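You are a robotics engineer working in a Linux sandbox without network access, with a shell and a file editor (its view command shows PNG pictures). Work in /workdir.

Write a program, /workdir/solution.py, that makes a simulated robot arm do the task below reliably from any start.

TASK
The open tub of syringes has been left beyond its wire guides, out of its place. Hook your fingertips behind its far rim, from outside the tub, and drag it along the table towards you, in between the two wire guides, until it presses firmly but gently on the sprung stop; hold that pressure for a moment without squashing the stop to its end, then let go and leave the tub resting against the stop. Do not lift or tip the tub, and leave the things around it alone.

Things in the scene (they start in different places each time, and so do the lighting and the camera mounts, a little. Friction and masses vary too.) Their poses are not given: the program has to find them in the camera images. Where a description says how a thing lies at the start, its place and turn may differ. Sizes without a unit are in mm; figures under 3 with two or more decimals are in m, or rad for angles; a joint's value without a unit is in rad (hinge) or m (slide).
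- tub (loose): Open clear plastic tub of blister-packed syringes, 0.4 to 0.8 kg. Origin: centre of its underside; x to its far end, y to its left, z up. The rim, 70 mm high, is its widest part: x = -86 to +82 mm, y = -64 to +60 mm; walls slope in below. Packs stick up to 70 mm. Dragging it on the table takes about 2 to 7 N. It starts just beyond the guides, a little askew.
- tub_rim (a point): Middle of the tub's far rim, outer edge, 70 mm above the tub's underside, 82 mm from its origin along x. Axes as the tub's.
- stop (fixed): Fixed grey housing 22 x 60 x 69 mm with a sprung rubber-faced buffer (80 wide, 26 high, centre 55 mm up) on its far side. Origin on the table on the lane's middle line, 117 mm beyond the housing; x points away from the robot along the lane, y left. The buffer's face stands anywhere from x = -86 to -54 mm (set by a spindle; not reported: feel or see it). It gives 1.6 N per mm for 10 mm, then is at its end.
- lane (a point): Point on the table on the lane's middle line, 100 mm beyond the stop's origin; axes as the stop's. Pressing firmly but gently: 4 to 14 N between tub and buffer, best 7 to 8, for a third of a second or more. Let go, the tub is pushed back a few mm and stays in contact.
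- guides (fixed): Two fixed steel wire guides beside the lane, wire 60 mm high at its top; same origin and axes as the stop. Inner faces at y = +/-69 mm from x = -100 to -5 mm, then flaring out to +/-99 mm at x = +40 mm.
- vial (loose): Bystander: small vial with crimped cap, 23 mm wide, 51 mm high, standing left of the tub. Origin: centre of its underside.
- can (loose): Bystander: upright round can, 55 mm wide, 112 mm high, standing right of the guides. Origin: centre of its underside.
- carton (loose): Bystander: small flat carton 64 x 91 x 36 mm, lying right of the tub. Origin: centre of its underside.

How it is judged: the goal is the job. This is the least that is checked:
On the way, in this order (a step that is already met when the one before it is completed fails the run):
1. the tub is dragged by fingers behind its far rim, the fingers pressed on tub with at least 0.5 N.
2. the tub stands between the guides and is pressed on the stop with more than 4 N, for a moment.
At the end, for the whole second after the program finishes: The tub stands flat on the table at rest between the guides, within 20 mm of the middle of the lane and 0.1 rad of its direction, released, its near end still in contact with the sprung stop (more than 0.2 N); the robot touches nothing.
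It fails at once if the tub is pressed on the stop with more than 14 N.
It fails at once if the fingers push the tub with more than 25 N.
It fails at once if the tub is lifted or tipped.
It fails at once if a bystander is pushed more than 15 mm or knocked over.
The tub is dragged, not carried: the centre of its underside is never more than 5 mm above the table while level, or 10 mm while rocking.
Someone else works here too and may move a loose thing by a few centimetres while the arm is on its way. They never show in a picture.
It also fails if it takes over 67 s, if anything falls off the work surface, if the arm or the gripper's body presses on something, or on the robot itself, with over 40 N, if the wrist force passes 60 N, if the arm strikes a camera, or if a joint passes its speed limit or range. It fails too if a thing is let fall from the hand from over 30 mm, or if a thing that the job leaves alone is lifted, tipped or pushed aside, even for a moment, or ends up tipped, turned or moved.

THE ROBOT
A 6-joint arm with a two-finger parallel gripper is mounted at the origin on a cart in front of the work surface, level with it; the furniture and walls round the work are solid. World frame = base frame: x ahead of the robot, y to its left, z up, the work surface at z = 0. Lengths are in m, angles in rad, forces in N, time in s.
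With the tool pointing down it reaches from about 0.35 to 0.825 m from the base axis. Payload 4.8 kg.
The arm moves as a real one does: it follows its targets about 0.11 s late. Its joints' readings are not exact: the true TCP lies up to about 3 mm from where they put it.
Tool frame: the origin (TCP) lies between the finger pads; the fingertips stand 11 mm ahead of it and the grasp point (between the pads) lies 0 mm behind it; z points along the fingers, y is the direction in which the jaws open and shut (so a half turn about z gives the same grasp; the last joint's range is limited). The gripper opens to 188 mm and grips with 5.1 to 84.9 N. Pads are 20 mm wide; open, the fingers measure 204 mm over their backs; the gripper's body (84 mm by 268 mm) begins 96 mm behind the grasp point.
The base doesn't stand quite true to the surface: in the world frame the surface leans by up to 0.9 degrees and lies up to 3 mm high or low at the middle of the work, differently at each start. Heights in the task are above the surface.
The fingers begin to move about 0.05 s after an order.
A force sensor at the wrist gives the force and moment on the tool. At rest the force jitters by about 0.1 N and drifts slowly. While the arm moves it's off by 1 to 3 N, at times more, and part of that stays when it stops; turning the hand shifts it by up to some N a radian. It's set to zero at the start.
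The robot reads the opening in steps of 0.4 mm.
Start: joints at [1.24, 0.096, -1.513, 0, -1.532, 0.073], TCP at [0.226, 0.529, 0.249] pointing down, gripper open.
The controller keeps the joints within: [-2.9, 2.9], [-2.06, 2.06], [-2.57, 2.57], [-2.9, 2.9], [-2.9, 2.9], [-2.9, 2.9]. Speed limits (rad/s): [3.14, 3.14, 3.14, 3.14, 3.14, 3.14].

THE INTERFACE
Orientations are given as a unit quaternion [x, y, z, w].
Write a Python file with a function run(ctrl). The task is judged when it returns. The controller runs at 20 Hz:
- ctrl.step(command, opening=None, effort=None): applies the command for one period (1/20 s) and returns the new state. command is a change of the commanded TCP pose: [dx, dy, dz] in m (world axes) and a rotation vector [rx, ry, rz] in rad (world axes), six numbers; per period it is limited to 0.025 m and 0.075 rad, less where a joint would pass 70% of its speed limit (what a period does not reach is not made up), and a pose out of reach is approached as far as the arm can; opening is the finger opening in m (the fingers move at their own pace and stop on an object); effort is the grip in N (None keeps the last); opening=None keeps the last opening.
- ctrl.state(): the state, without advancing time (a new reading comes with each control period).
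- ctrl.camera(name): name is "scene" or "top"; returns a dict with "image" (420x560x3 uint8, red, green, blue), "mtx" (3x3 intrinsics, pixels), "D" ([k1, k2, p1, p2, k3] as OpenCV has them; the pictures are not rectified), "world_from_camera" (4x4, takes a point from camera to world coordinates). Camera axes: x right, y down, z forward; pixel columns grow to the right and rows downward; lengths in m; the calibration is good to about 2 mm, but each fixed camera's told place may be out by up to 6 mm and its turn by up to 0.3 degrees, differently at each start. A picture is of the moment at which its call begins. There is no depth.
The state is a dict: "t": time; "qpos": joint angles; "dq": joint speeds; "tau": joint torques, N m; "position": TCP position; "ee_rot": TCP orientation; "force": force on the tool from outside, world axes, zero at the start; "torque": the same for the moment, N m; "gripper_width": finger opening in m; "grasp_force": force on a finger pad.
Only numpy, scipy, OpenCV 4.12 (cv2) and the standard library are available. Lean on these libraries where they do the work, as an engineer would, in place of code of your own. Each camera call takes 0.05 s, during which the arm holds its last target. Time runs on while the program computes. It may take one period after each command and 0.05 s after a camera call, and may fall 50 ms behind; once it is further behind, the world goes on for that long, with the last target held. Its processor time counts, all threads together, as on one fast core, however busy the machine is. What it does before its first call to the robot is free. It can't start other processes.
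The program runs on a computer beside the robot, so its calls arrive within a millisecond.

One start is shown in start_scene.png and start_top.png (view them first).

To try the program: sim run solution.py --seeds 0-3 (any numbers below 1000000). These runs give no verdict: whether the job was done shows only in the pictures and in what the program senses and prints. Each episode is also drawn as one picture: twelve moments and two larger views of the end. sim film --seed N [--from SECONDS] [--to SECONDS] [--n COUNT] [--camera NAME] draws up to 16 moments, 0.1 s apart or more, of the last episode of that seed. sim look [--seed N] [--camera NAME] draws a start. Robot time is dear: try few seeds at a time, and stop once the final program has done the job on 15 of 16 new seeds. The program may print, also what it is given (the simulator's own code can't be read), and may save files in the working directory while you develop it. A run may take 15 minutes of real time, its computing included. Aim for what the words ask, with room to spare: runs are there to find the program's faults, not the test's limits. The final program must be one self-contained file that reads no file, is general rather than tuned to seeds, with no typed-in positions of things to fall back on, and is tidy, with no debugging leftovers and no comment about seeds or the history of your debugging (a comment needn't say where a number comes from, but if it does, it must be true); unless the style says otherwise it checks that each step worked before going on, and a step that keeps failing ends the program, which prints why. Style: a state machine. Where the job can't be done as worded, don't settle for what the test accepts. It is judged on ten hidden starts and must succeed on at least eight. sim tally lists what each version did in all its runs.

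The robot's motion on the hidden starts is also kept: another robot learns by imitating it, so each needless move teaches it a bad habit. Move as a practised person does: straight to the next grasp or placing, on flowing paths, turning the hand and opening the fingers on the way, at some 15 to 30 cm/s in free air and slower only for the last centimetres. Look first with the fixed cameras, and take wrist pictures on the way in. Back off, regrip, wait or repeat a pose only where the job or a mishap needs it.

View /workdir/start_scene.png

View /workdir/start_top.png

```bash
cd /workdir; ls -la; sim --help; nproc; python3 -V; python3 -c "import matplotlib, PIL"
```

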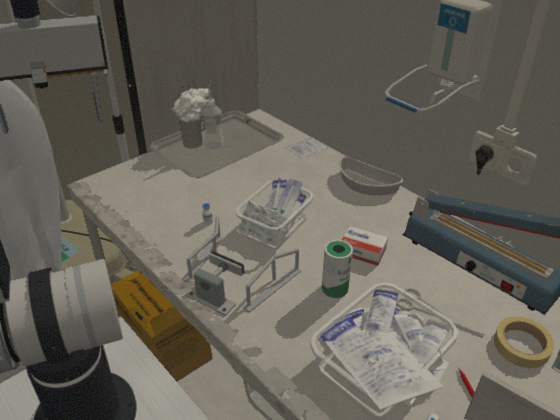

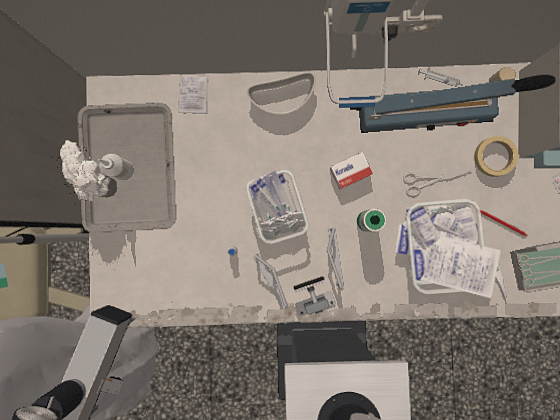

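```text
total 776
drwxr-xr-x  3 agent agent   4096 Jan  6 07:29 .
drwxr-xr-x 23 root  root    4096 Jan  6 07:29 ..
drwxr-xr-x  2 agent agent   4096 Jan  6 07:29 pics
-rw-r--r--  1 agent agent 389847 Jan  1  1970 start_scene.png
-rw-r--r--  1 agent agent 385178 Jan  1  1970 start_top.png
usage: sim [-h] {run,look,film,tally} ...

positional arguments:
  {run,look,film,tally}

options:
  -h, --help            show this help message and exit
4
Python 3.13.15
Traceback (most recent call last):
  File "<string>", line 1, in <module>
    import matplotlib, PIL
ModuleNotFoundError: No module named 'matplotlib'
```

```bash
cd /workdir; for c in run look film tally; do sim $c --help; done; ls pics
cat > grab.py <<'E'
import numpy as np, pickle, time, os
def run(ctrl):
    s=ctrl.state()
    d={'s':s}
    for n in ('top','scene'):
        d[n]=ctrl.camera(n)
    d['top2']=ctrl.camera('top')
    np.set_printoptions(precision=4,suppress=True)
    print(s)
    for n in ('top','scene'): print({k:v for k,v in d[n].items() if k!='image'})
    os.makedirs('data',exist_ok=True)
    pickle.dump(d,open('data/g_%d.pkl'%(time.time()*1000),'wb'))
E
sim run grab.py --seeds 0-1; ls data pics
```

```text
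usage: sim run [-h] [--seeds SEEDS] [--film] program

positional arguments:
  program

options:
  -h, --help     show this help message and exit
  --seeds SEEDS
  --film
usage: sim look [-h] [--seed SEED] [--camera CAMERA]

options:
  -h, --help       show this help message and exit
  --seed SEED
  --camera CAMERA
usage: sim film [-h] [--seed SEED] [--from START] [--to STOP] [--n N]
                [--camera CAMERA]

options:
  -h, --help       show this help message and exit
  --seed SEED
  --from START
  --to STOP
  --n N
  --camera CAMERA
usage: sim tally [-h] [program]

positional arguments:
  program

options:
  -h, --help  show this help message and exit
seed 0: ran (1.45 s)
  peaks (forces smoothed over 0.04 s; joint_speed as a share of its limit): {'wrist_N': 0.05, 'joint_speed': 0.0}
  printed:
    {'t': 0.0, 'qpos': array([ 1.2398,  0.1013, -1.5133,  0.0046, -1.5286,  0.0733]), 'dq': array([ 0.0004, -0.0002,  0.0003, -0.0001, -0.0008,  0.    ]), 'tau': array([ -0.0435, -22.8292,  25.7456,  -1.2397,  -0.2481,   0.0051]), 'position': array([0.2248, 0.5304, 0.2463]), 'ee_rot': array([ 0.8347,  0.5507, -0.002 , -0.0014]), 'force': array([0., 0., 0.]), 'torque': array([-0.    , -0.0004,  0.0003]), 'grasp_force': 0.0, 'gripper_width': 0.188178}
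    {'mtx': array([[530.1089,   0.    , 274.2425],
           [  0.    , 530.1089, 209.759 ],
           [  0.    ,   0.    ,   1.    ]]), 'D': array([0.0674, 0.    , 0.    , 0.    , 0.    ]), 'world_from_camera': array([[ 0.0027, -0.9981,  0.0619,  0.4932],
           [-1.    , -0.0023,  0.0069,  0.1912],
           [-0.0068, -0.0619, -0.9981,  1.3866],
           [ 0.    ,  0.    ,  0.    ,  1.    ]])}
    {'mtx': array([[542.946 ,   0.    , 281.6949],
           [  0.    , 542.946 , 204.7575],
           [  0.    ,   0.    ,   1.    ]]), 'D': array([-0.0497,  0.    ,  0.    ,  0.    ,  0.    ]), 'world_from_camera': array([[ 0.7479, -0.403 ,  0.5275, -0.1092],
           [-0.663 , -0.4137,  0.624 , -0.6079],
           [-0.0332, -0.8164, -0.5766,  0.7924],
           [ 0.    ,  0.    ,  0.    ,  1.    ]])}
seed 1: ran (1.45 s)
  peaks (forces smoothed over 0.04 s; joint_speed as a share of its limit): {'wrist_N': 2.15, 'joint_speed': 0.01}
  printed:
    {'t': 0.0, 'qpos': array([ 1.2436,  0.1009, -1.5195,  0.0044, -1.5281,  0.0736]), 'dq': array([-0.0002, -0.0074,  0.0087, -0.0042,  0.0062,  0.0002]), 'tau': array([ -0.2789, -22.3406,  19.6085,  -1.2041,   0.0214,   0.0117]), 'position': array([0.2222, 0.5292, 0.2432]), 'ee_rot': array([ 0.8338,  0.5521, -0.0041,  0.0004]), 'force': array([0., 0., 0.]), 'torque': array([0.0049, 0.0033, 0.0018]), 'grasp_force': 0.0, 'gripper_width': 0.188178}
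    {'mtx': array([[530.1089,   0.    , 274.2425],
           [  0.    , 530.1089, 209.759 ],
           [  0.    ,   0.    ,   1.    ]]), 'D': array([0.0674, 0.    , 0.    , 0.    , 0.    ]), 'world_from_camera': array([[-0.0192, -0.9995,  0.0252,  0.5097],
           [-0.9998,  0.019 , -0.0074,  0.1932],
           [ 0.0069, -0.0253, -0.9997,  1.3799],
           [ 0.    ,  0.    ,  0.    ,  1.    ]])}
    {'mtx': array([[542.946 ,   0.    , 281.6949],
           [  0.    , 542.946 , 204.7575],
           [  0.    ,   0.    ,   1.    ]]), 'D': array([-0.0497,  0.    ,  0.    ,  0.    ,  0.    ]), 'world_from_camera': array([[ 0.7528, -0.3925,  0.5284, -0.0833],
           [-0.6581, -0.4343,  0.6151, -0.5822],
           [-0.012 , -0.8108, -0.5852,  0.8075],
           [ 0.    ,  0.    ,  0.    ,  1.    ]])}
2 run
data:
g_1799220716803.pkl
g_1799220716880.pkl

pics:
```

```bash
cd /workdir; sim look --seed 2; sim look --seed 2 --camera top; ls -la pics . ; sed -i '/print(/d' grab.py; sim run grab.py --seeds 2-11 | grep -c ran; i=0; for f in $(ls data/g_*|sort); do mv $f data/s$i.pkl; i=$((i+1)); done; ls data
cat > v.py <<'E'
import pickle,cv2,numpy as np
for n,(x0,x1,y0,y1) in (('top',(190,430,130,340)),('scene',(160,400,140,350))):
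    T=[cv2.resize(pickle.load(open(f'data/s{i}.pkl','rb'))[n]['image'][y0:y1,x0:x1,::-1],None,fx=2,fy=2,interpolation=cv2.INTER_CUBIC) for i in range(12)]
    cv2.imwrite(f'm_{n}.png',np.vstack([np.hstack(T[i:i+4]) for i in (0,4,8)]))
E
python3 v.py
```

View /workdir/m_top.png

View /workdir/m_scene.png

```text
picture: /workdir/pics/look_1.png
picture: /workdir/pics/look_2.png
.:
total 784
drwxr-xr-x  4 agent agent   4096 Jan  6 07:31 .
drwxr-xr-x 23 root  root    4096 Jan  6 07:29 ..
drwxr-xr-x  2 agent agent   4096 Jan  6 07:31 data
-rw-r--r--  1 agent agent    424 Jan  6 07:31 grab.py
drwxr-xr-x  2 agent agent   4096 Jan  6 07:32 pics
-rw-r--r--  1 agent agent 389847 Jan  1  1970 start_scene.png
-rw-r--r--  1 agent agent 385178 Jan  1  1970 start_top.png

pics:
total 784
drwxr-xr-x 2 agent agent   4096 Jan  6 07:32 .
drwxr-xr-x 4 agent agent   4096 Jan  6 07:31 ..
-rw-r--r-- 1 agent agent 399545 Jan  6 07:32 look_1.png
-rw-r--r-- 1 agent agent 389892 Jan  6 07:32 look_2.png
10
s0.pkl
s1.pkl
s10.pkl
s11.pkl
s2.pkl
s3.pkl
s4.pkl
s5.pkl
s6.pkl
s7.pkl
s8.pkl
s9.pkl
```

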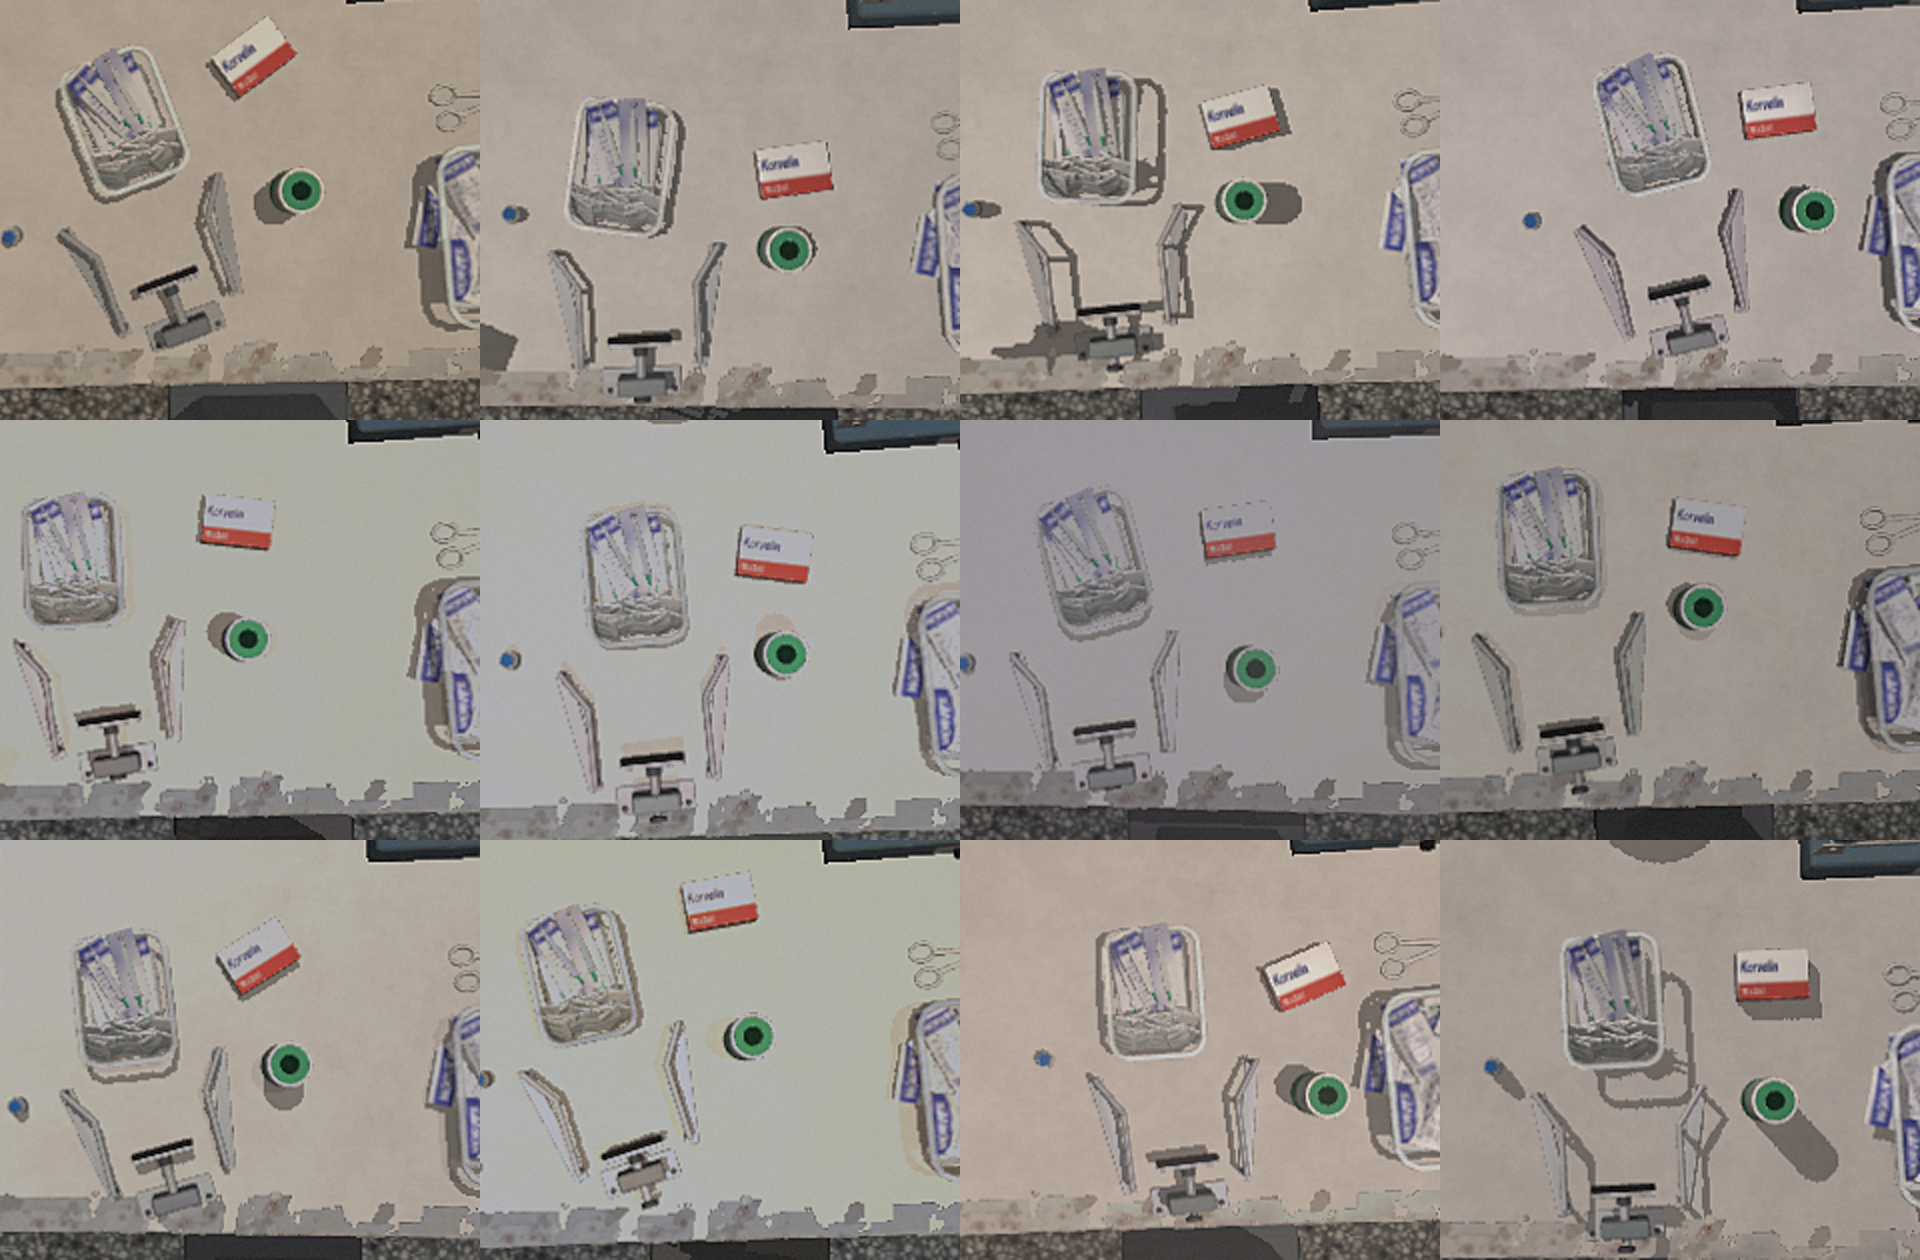

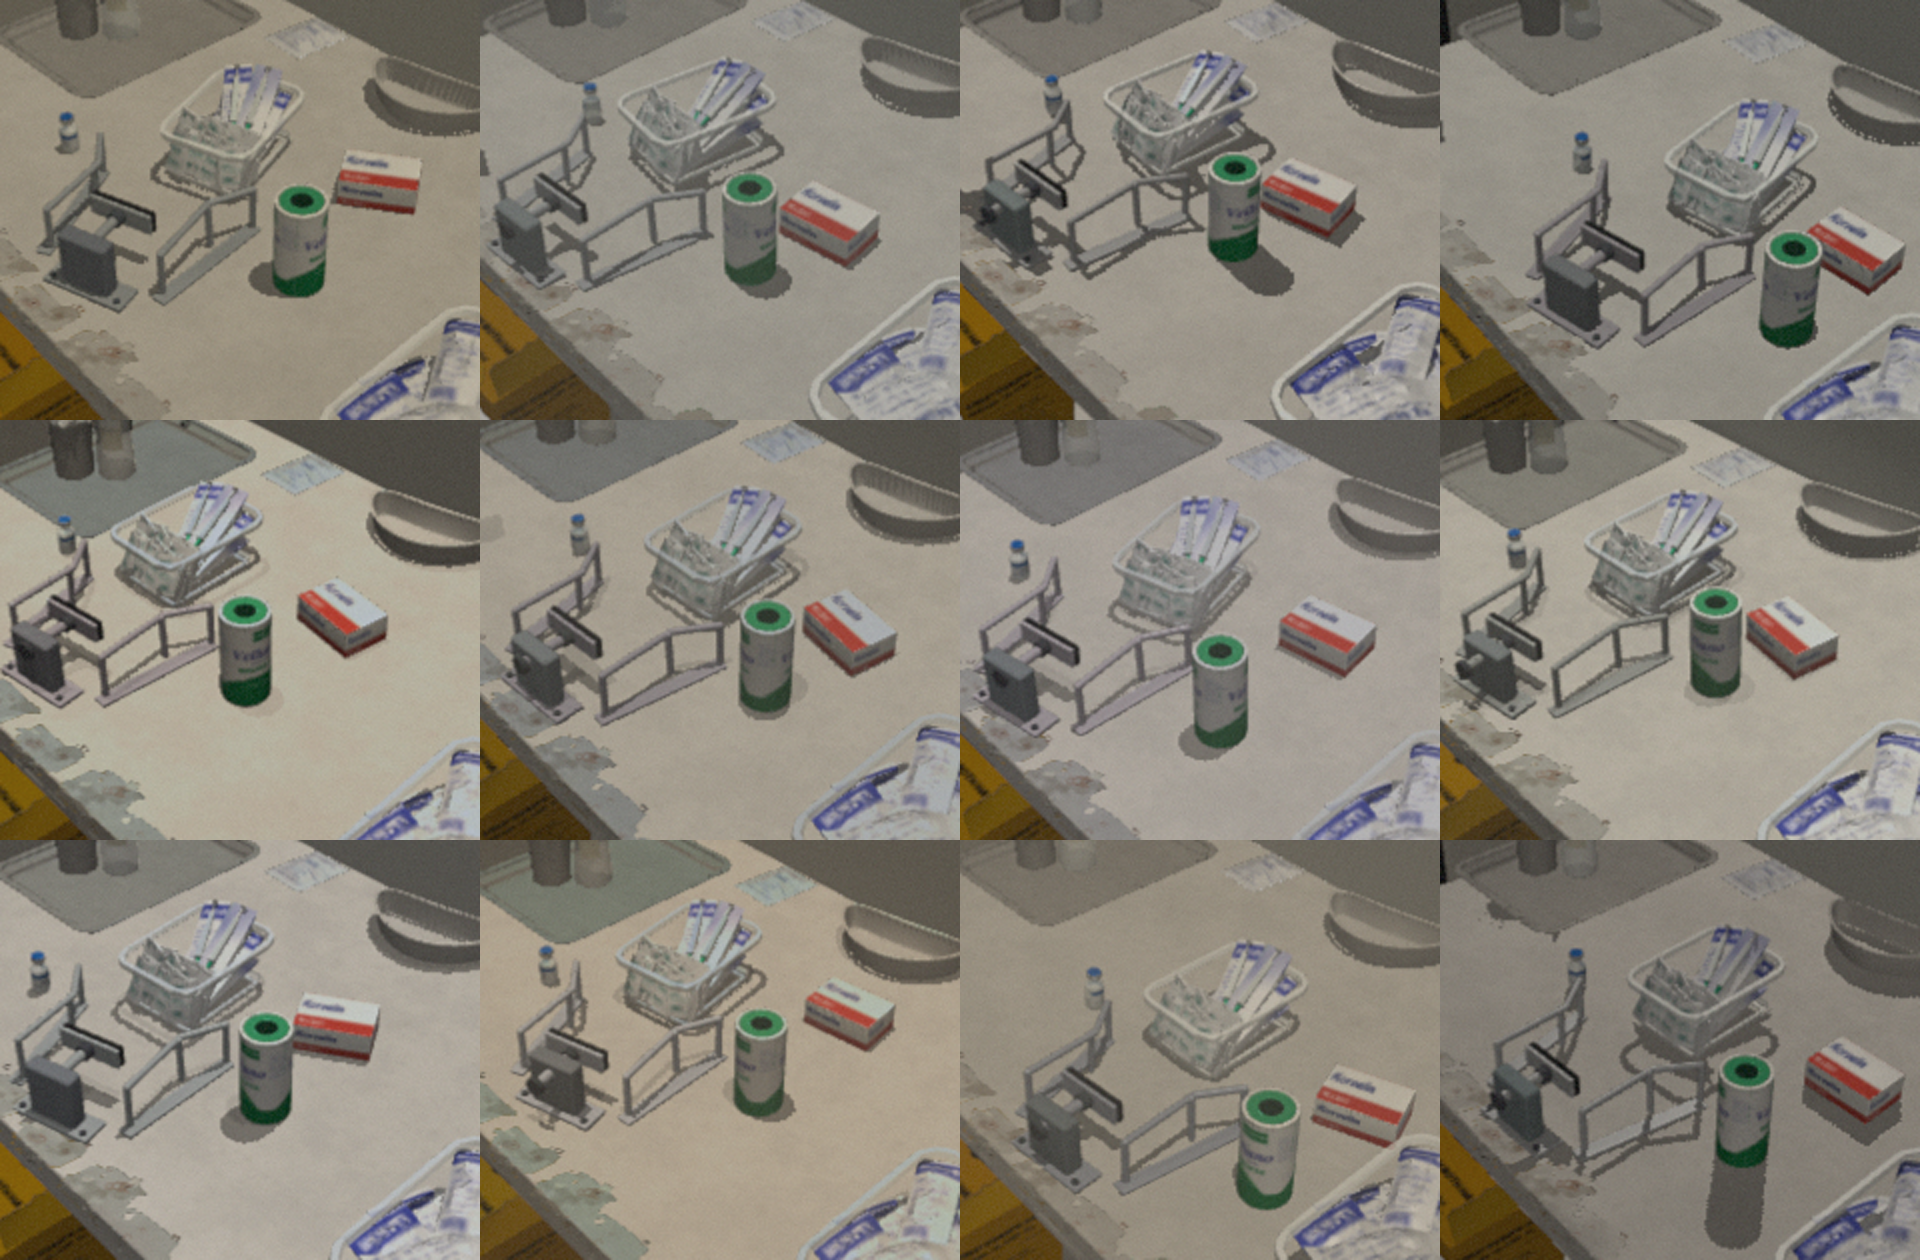

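```bash
cd /workdir; cat > lib.py <<'E'
import pickle,cv2,numpy as np
def load(i): return pickle.load(open(f'data/s{i}.pkl','rb'))
def proj(c,P):
    T=c['world_from_camera'];q=(np.asarray(P)-T[:3,3])@T[:3,:3]
    u=q[...,:2]/q[...,2:];r2=(u**2).sum(-1,keepdims=True);u=u*(1+c['D'][0]*r2)
    return u*c['mtx'][0,0]+c['mtx'][:2,2]
def ortho(c,z,x0,x1,y0,y1,res):
    xs=np.arange(x1,x0,-res);ys=np.arange(y1,y0,-res)
    X,Y=np.meshgrid(xs,ys,indexing='ij');uv=proj(c,np.dstack([X,Y,X*0+z])).astype(np.float32)
    return cv2.remap(c['image'],uv[...,0],uv[...,1],cv2.INTER_CUBIC)
E
cat > v.py <<'E'
from lib import *
R=[]
for i in (3,10):
    d=load(i)
    R.append(np.hstack([ortho(d[n],.065,.3,.75,0,.35,.0005) for n in('top','scene')]))
cv2.imwrite('a.png',np.vstack(R)[...,::-1])
d=load(3)
cv2.imwrite('b.png',np.hstack([cv2.resize(d['scene']['image'][170:330,190:360,::-1],None,fx=6,fy=6,interpolation=cv2.INTER_CUBIC),cv2.resize(d['top']['image'][150:310,240:390,::-1],None,fx=6,fy=6,interpolation=cv2.INTER_CUBIC)]))
print((d['top']['image'].astype(float)-d['top2']['image']).std())
E
python3 v.py
```

View /workdir/a.png

View /workdir/b.png

```text
2.2489833434510174
```

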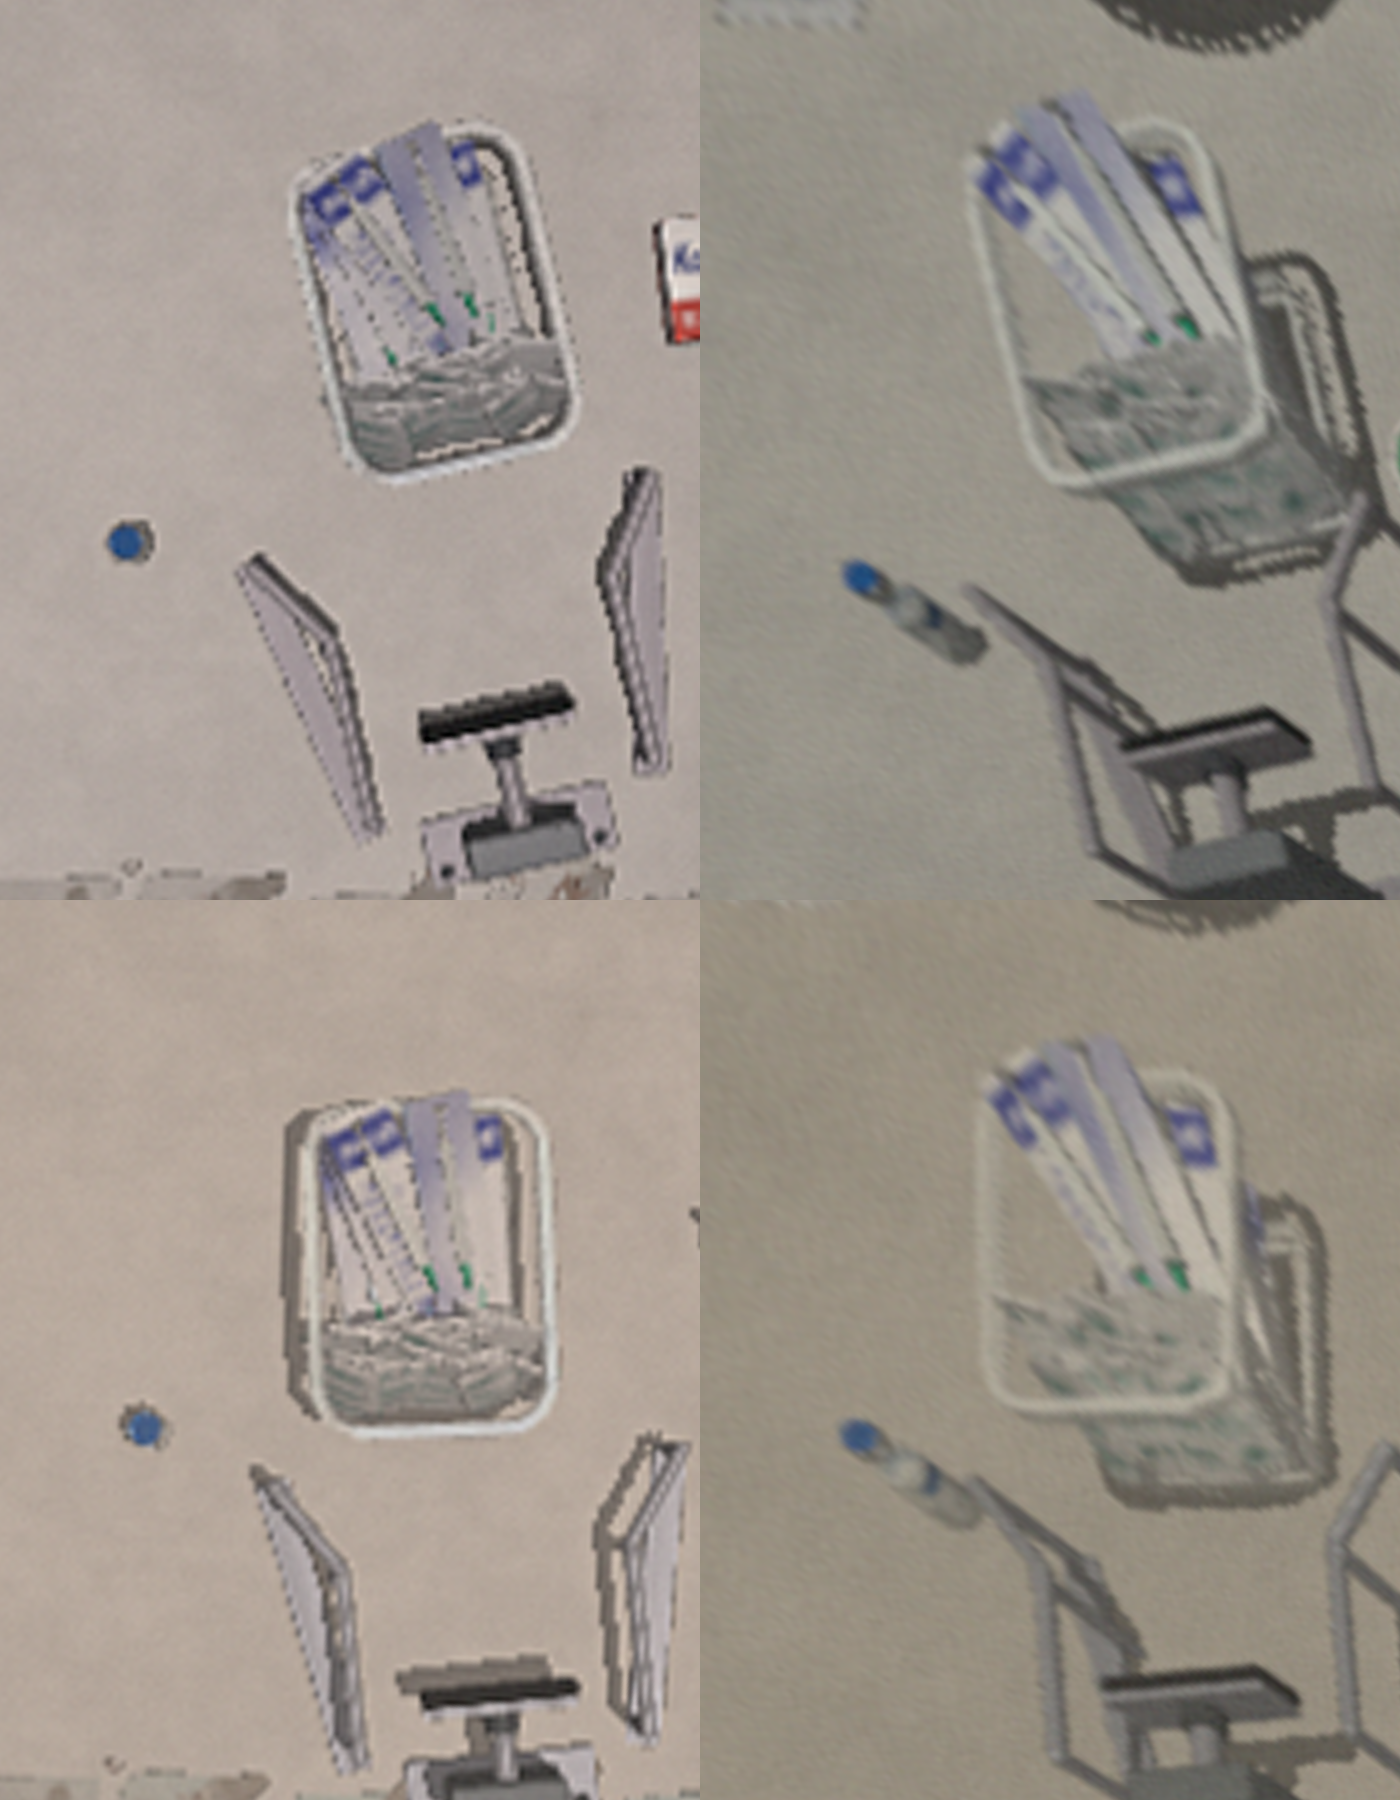

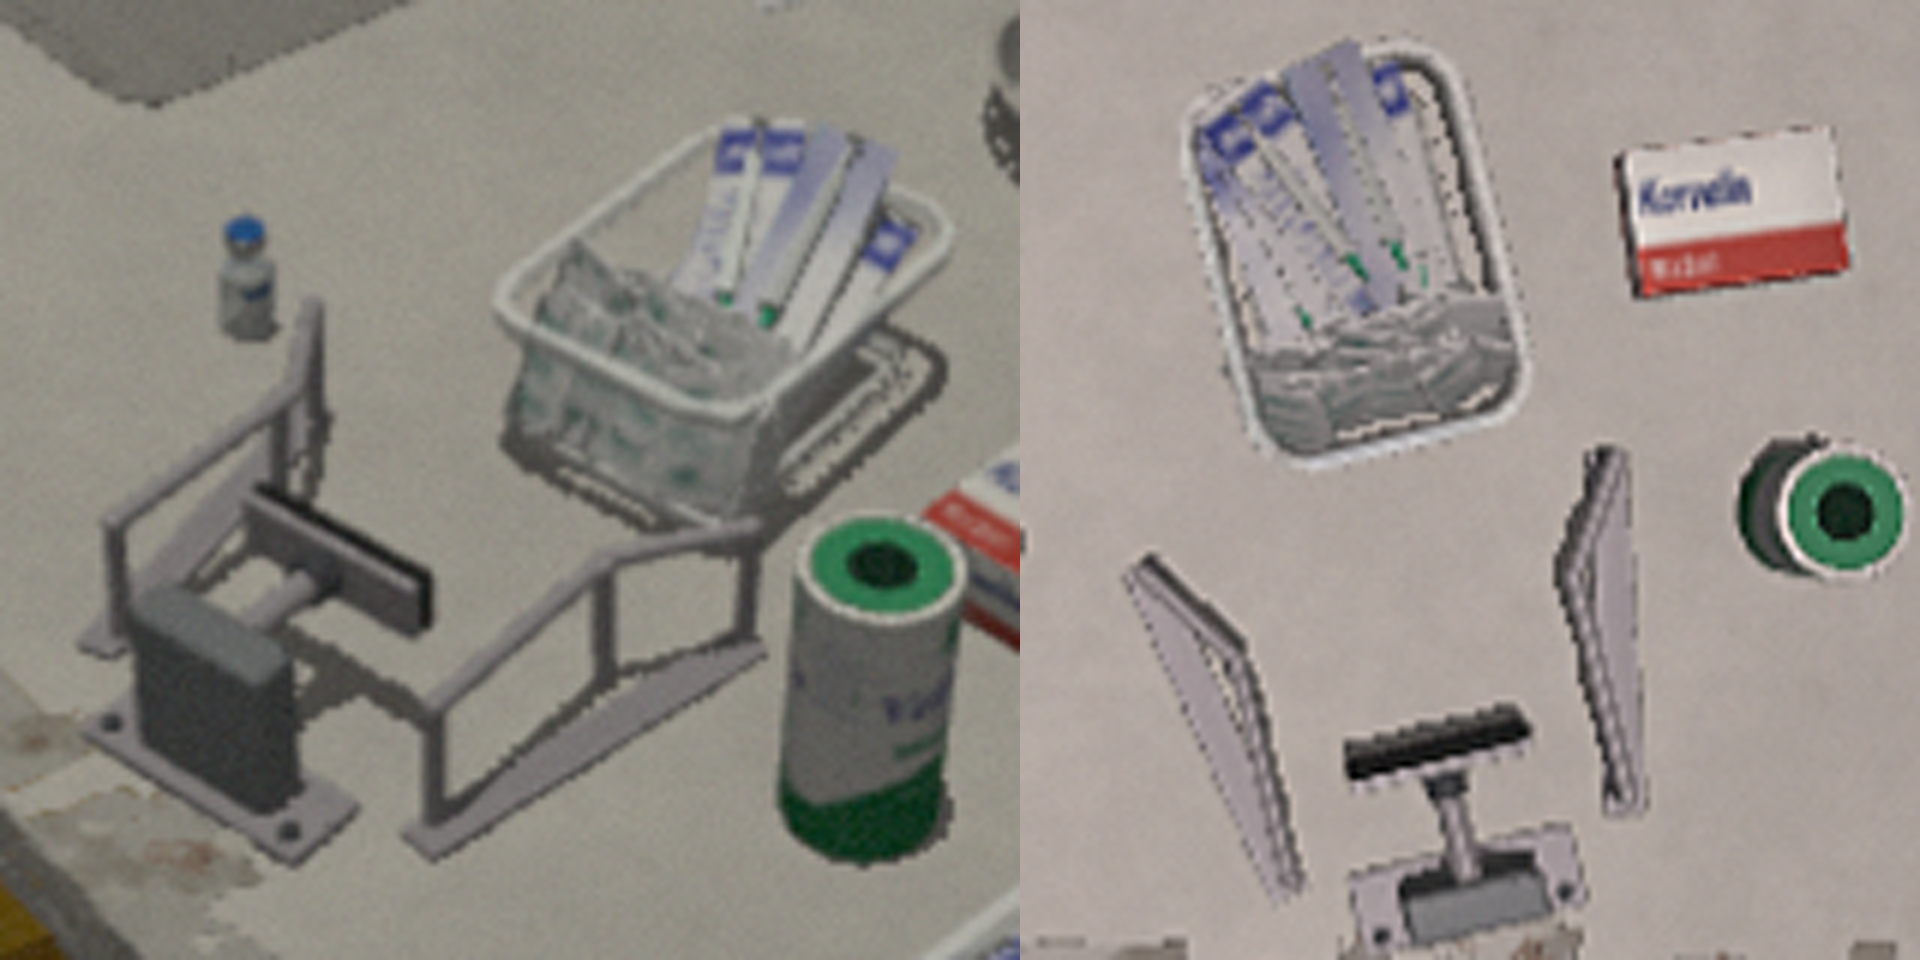

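```bash
cd /workdir; cat > v.py <<'E'
from lib import *
R=[]
for n in ('top','scene'):
  A=[];B=[]
  for i in (4,5,6,7):
    d=load(i)
    o=ortho(d[n],.067,.3,.72,0.07,.39,.0007)
    A.append(o)
    l=np.log(o.astype(np.float32)+8);b=l[...,2]-(l[...,0]+l[...,1])/2;g=l[...,1]-l[...,0]
    B.append(np.clip(128+np.dstack([-(g-np.median(g))*900,(g-np.median(g))*900,(b-np.median(b))*700]),0,255).astype(np.uint8))
  cv2.imwrite(n+'.png',np.vstack([np.hstack(A),np.hstack(B)])[...,::-1])
E
python3 v.py
```

View /workdir/top.png

View /workdir/scene.png

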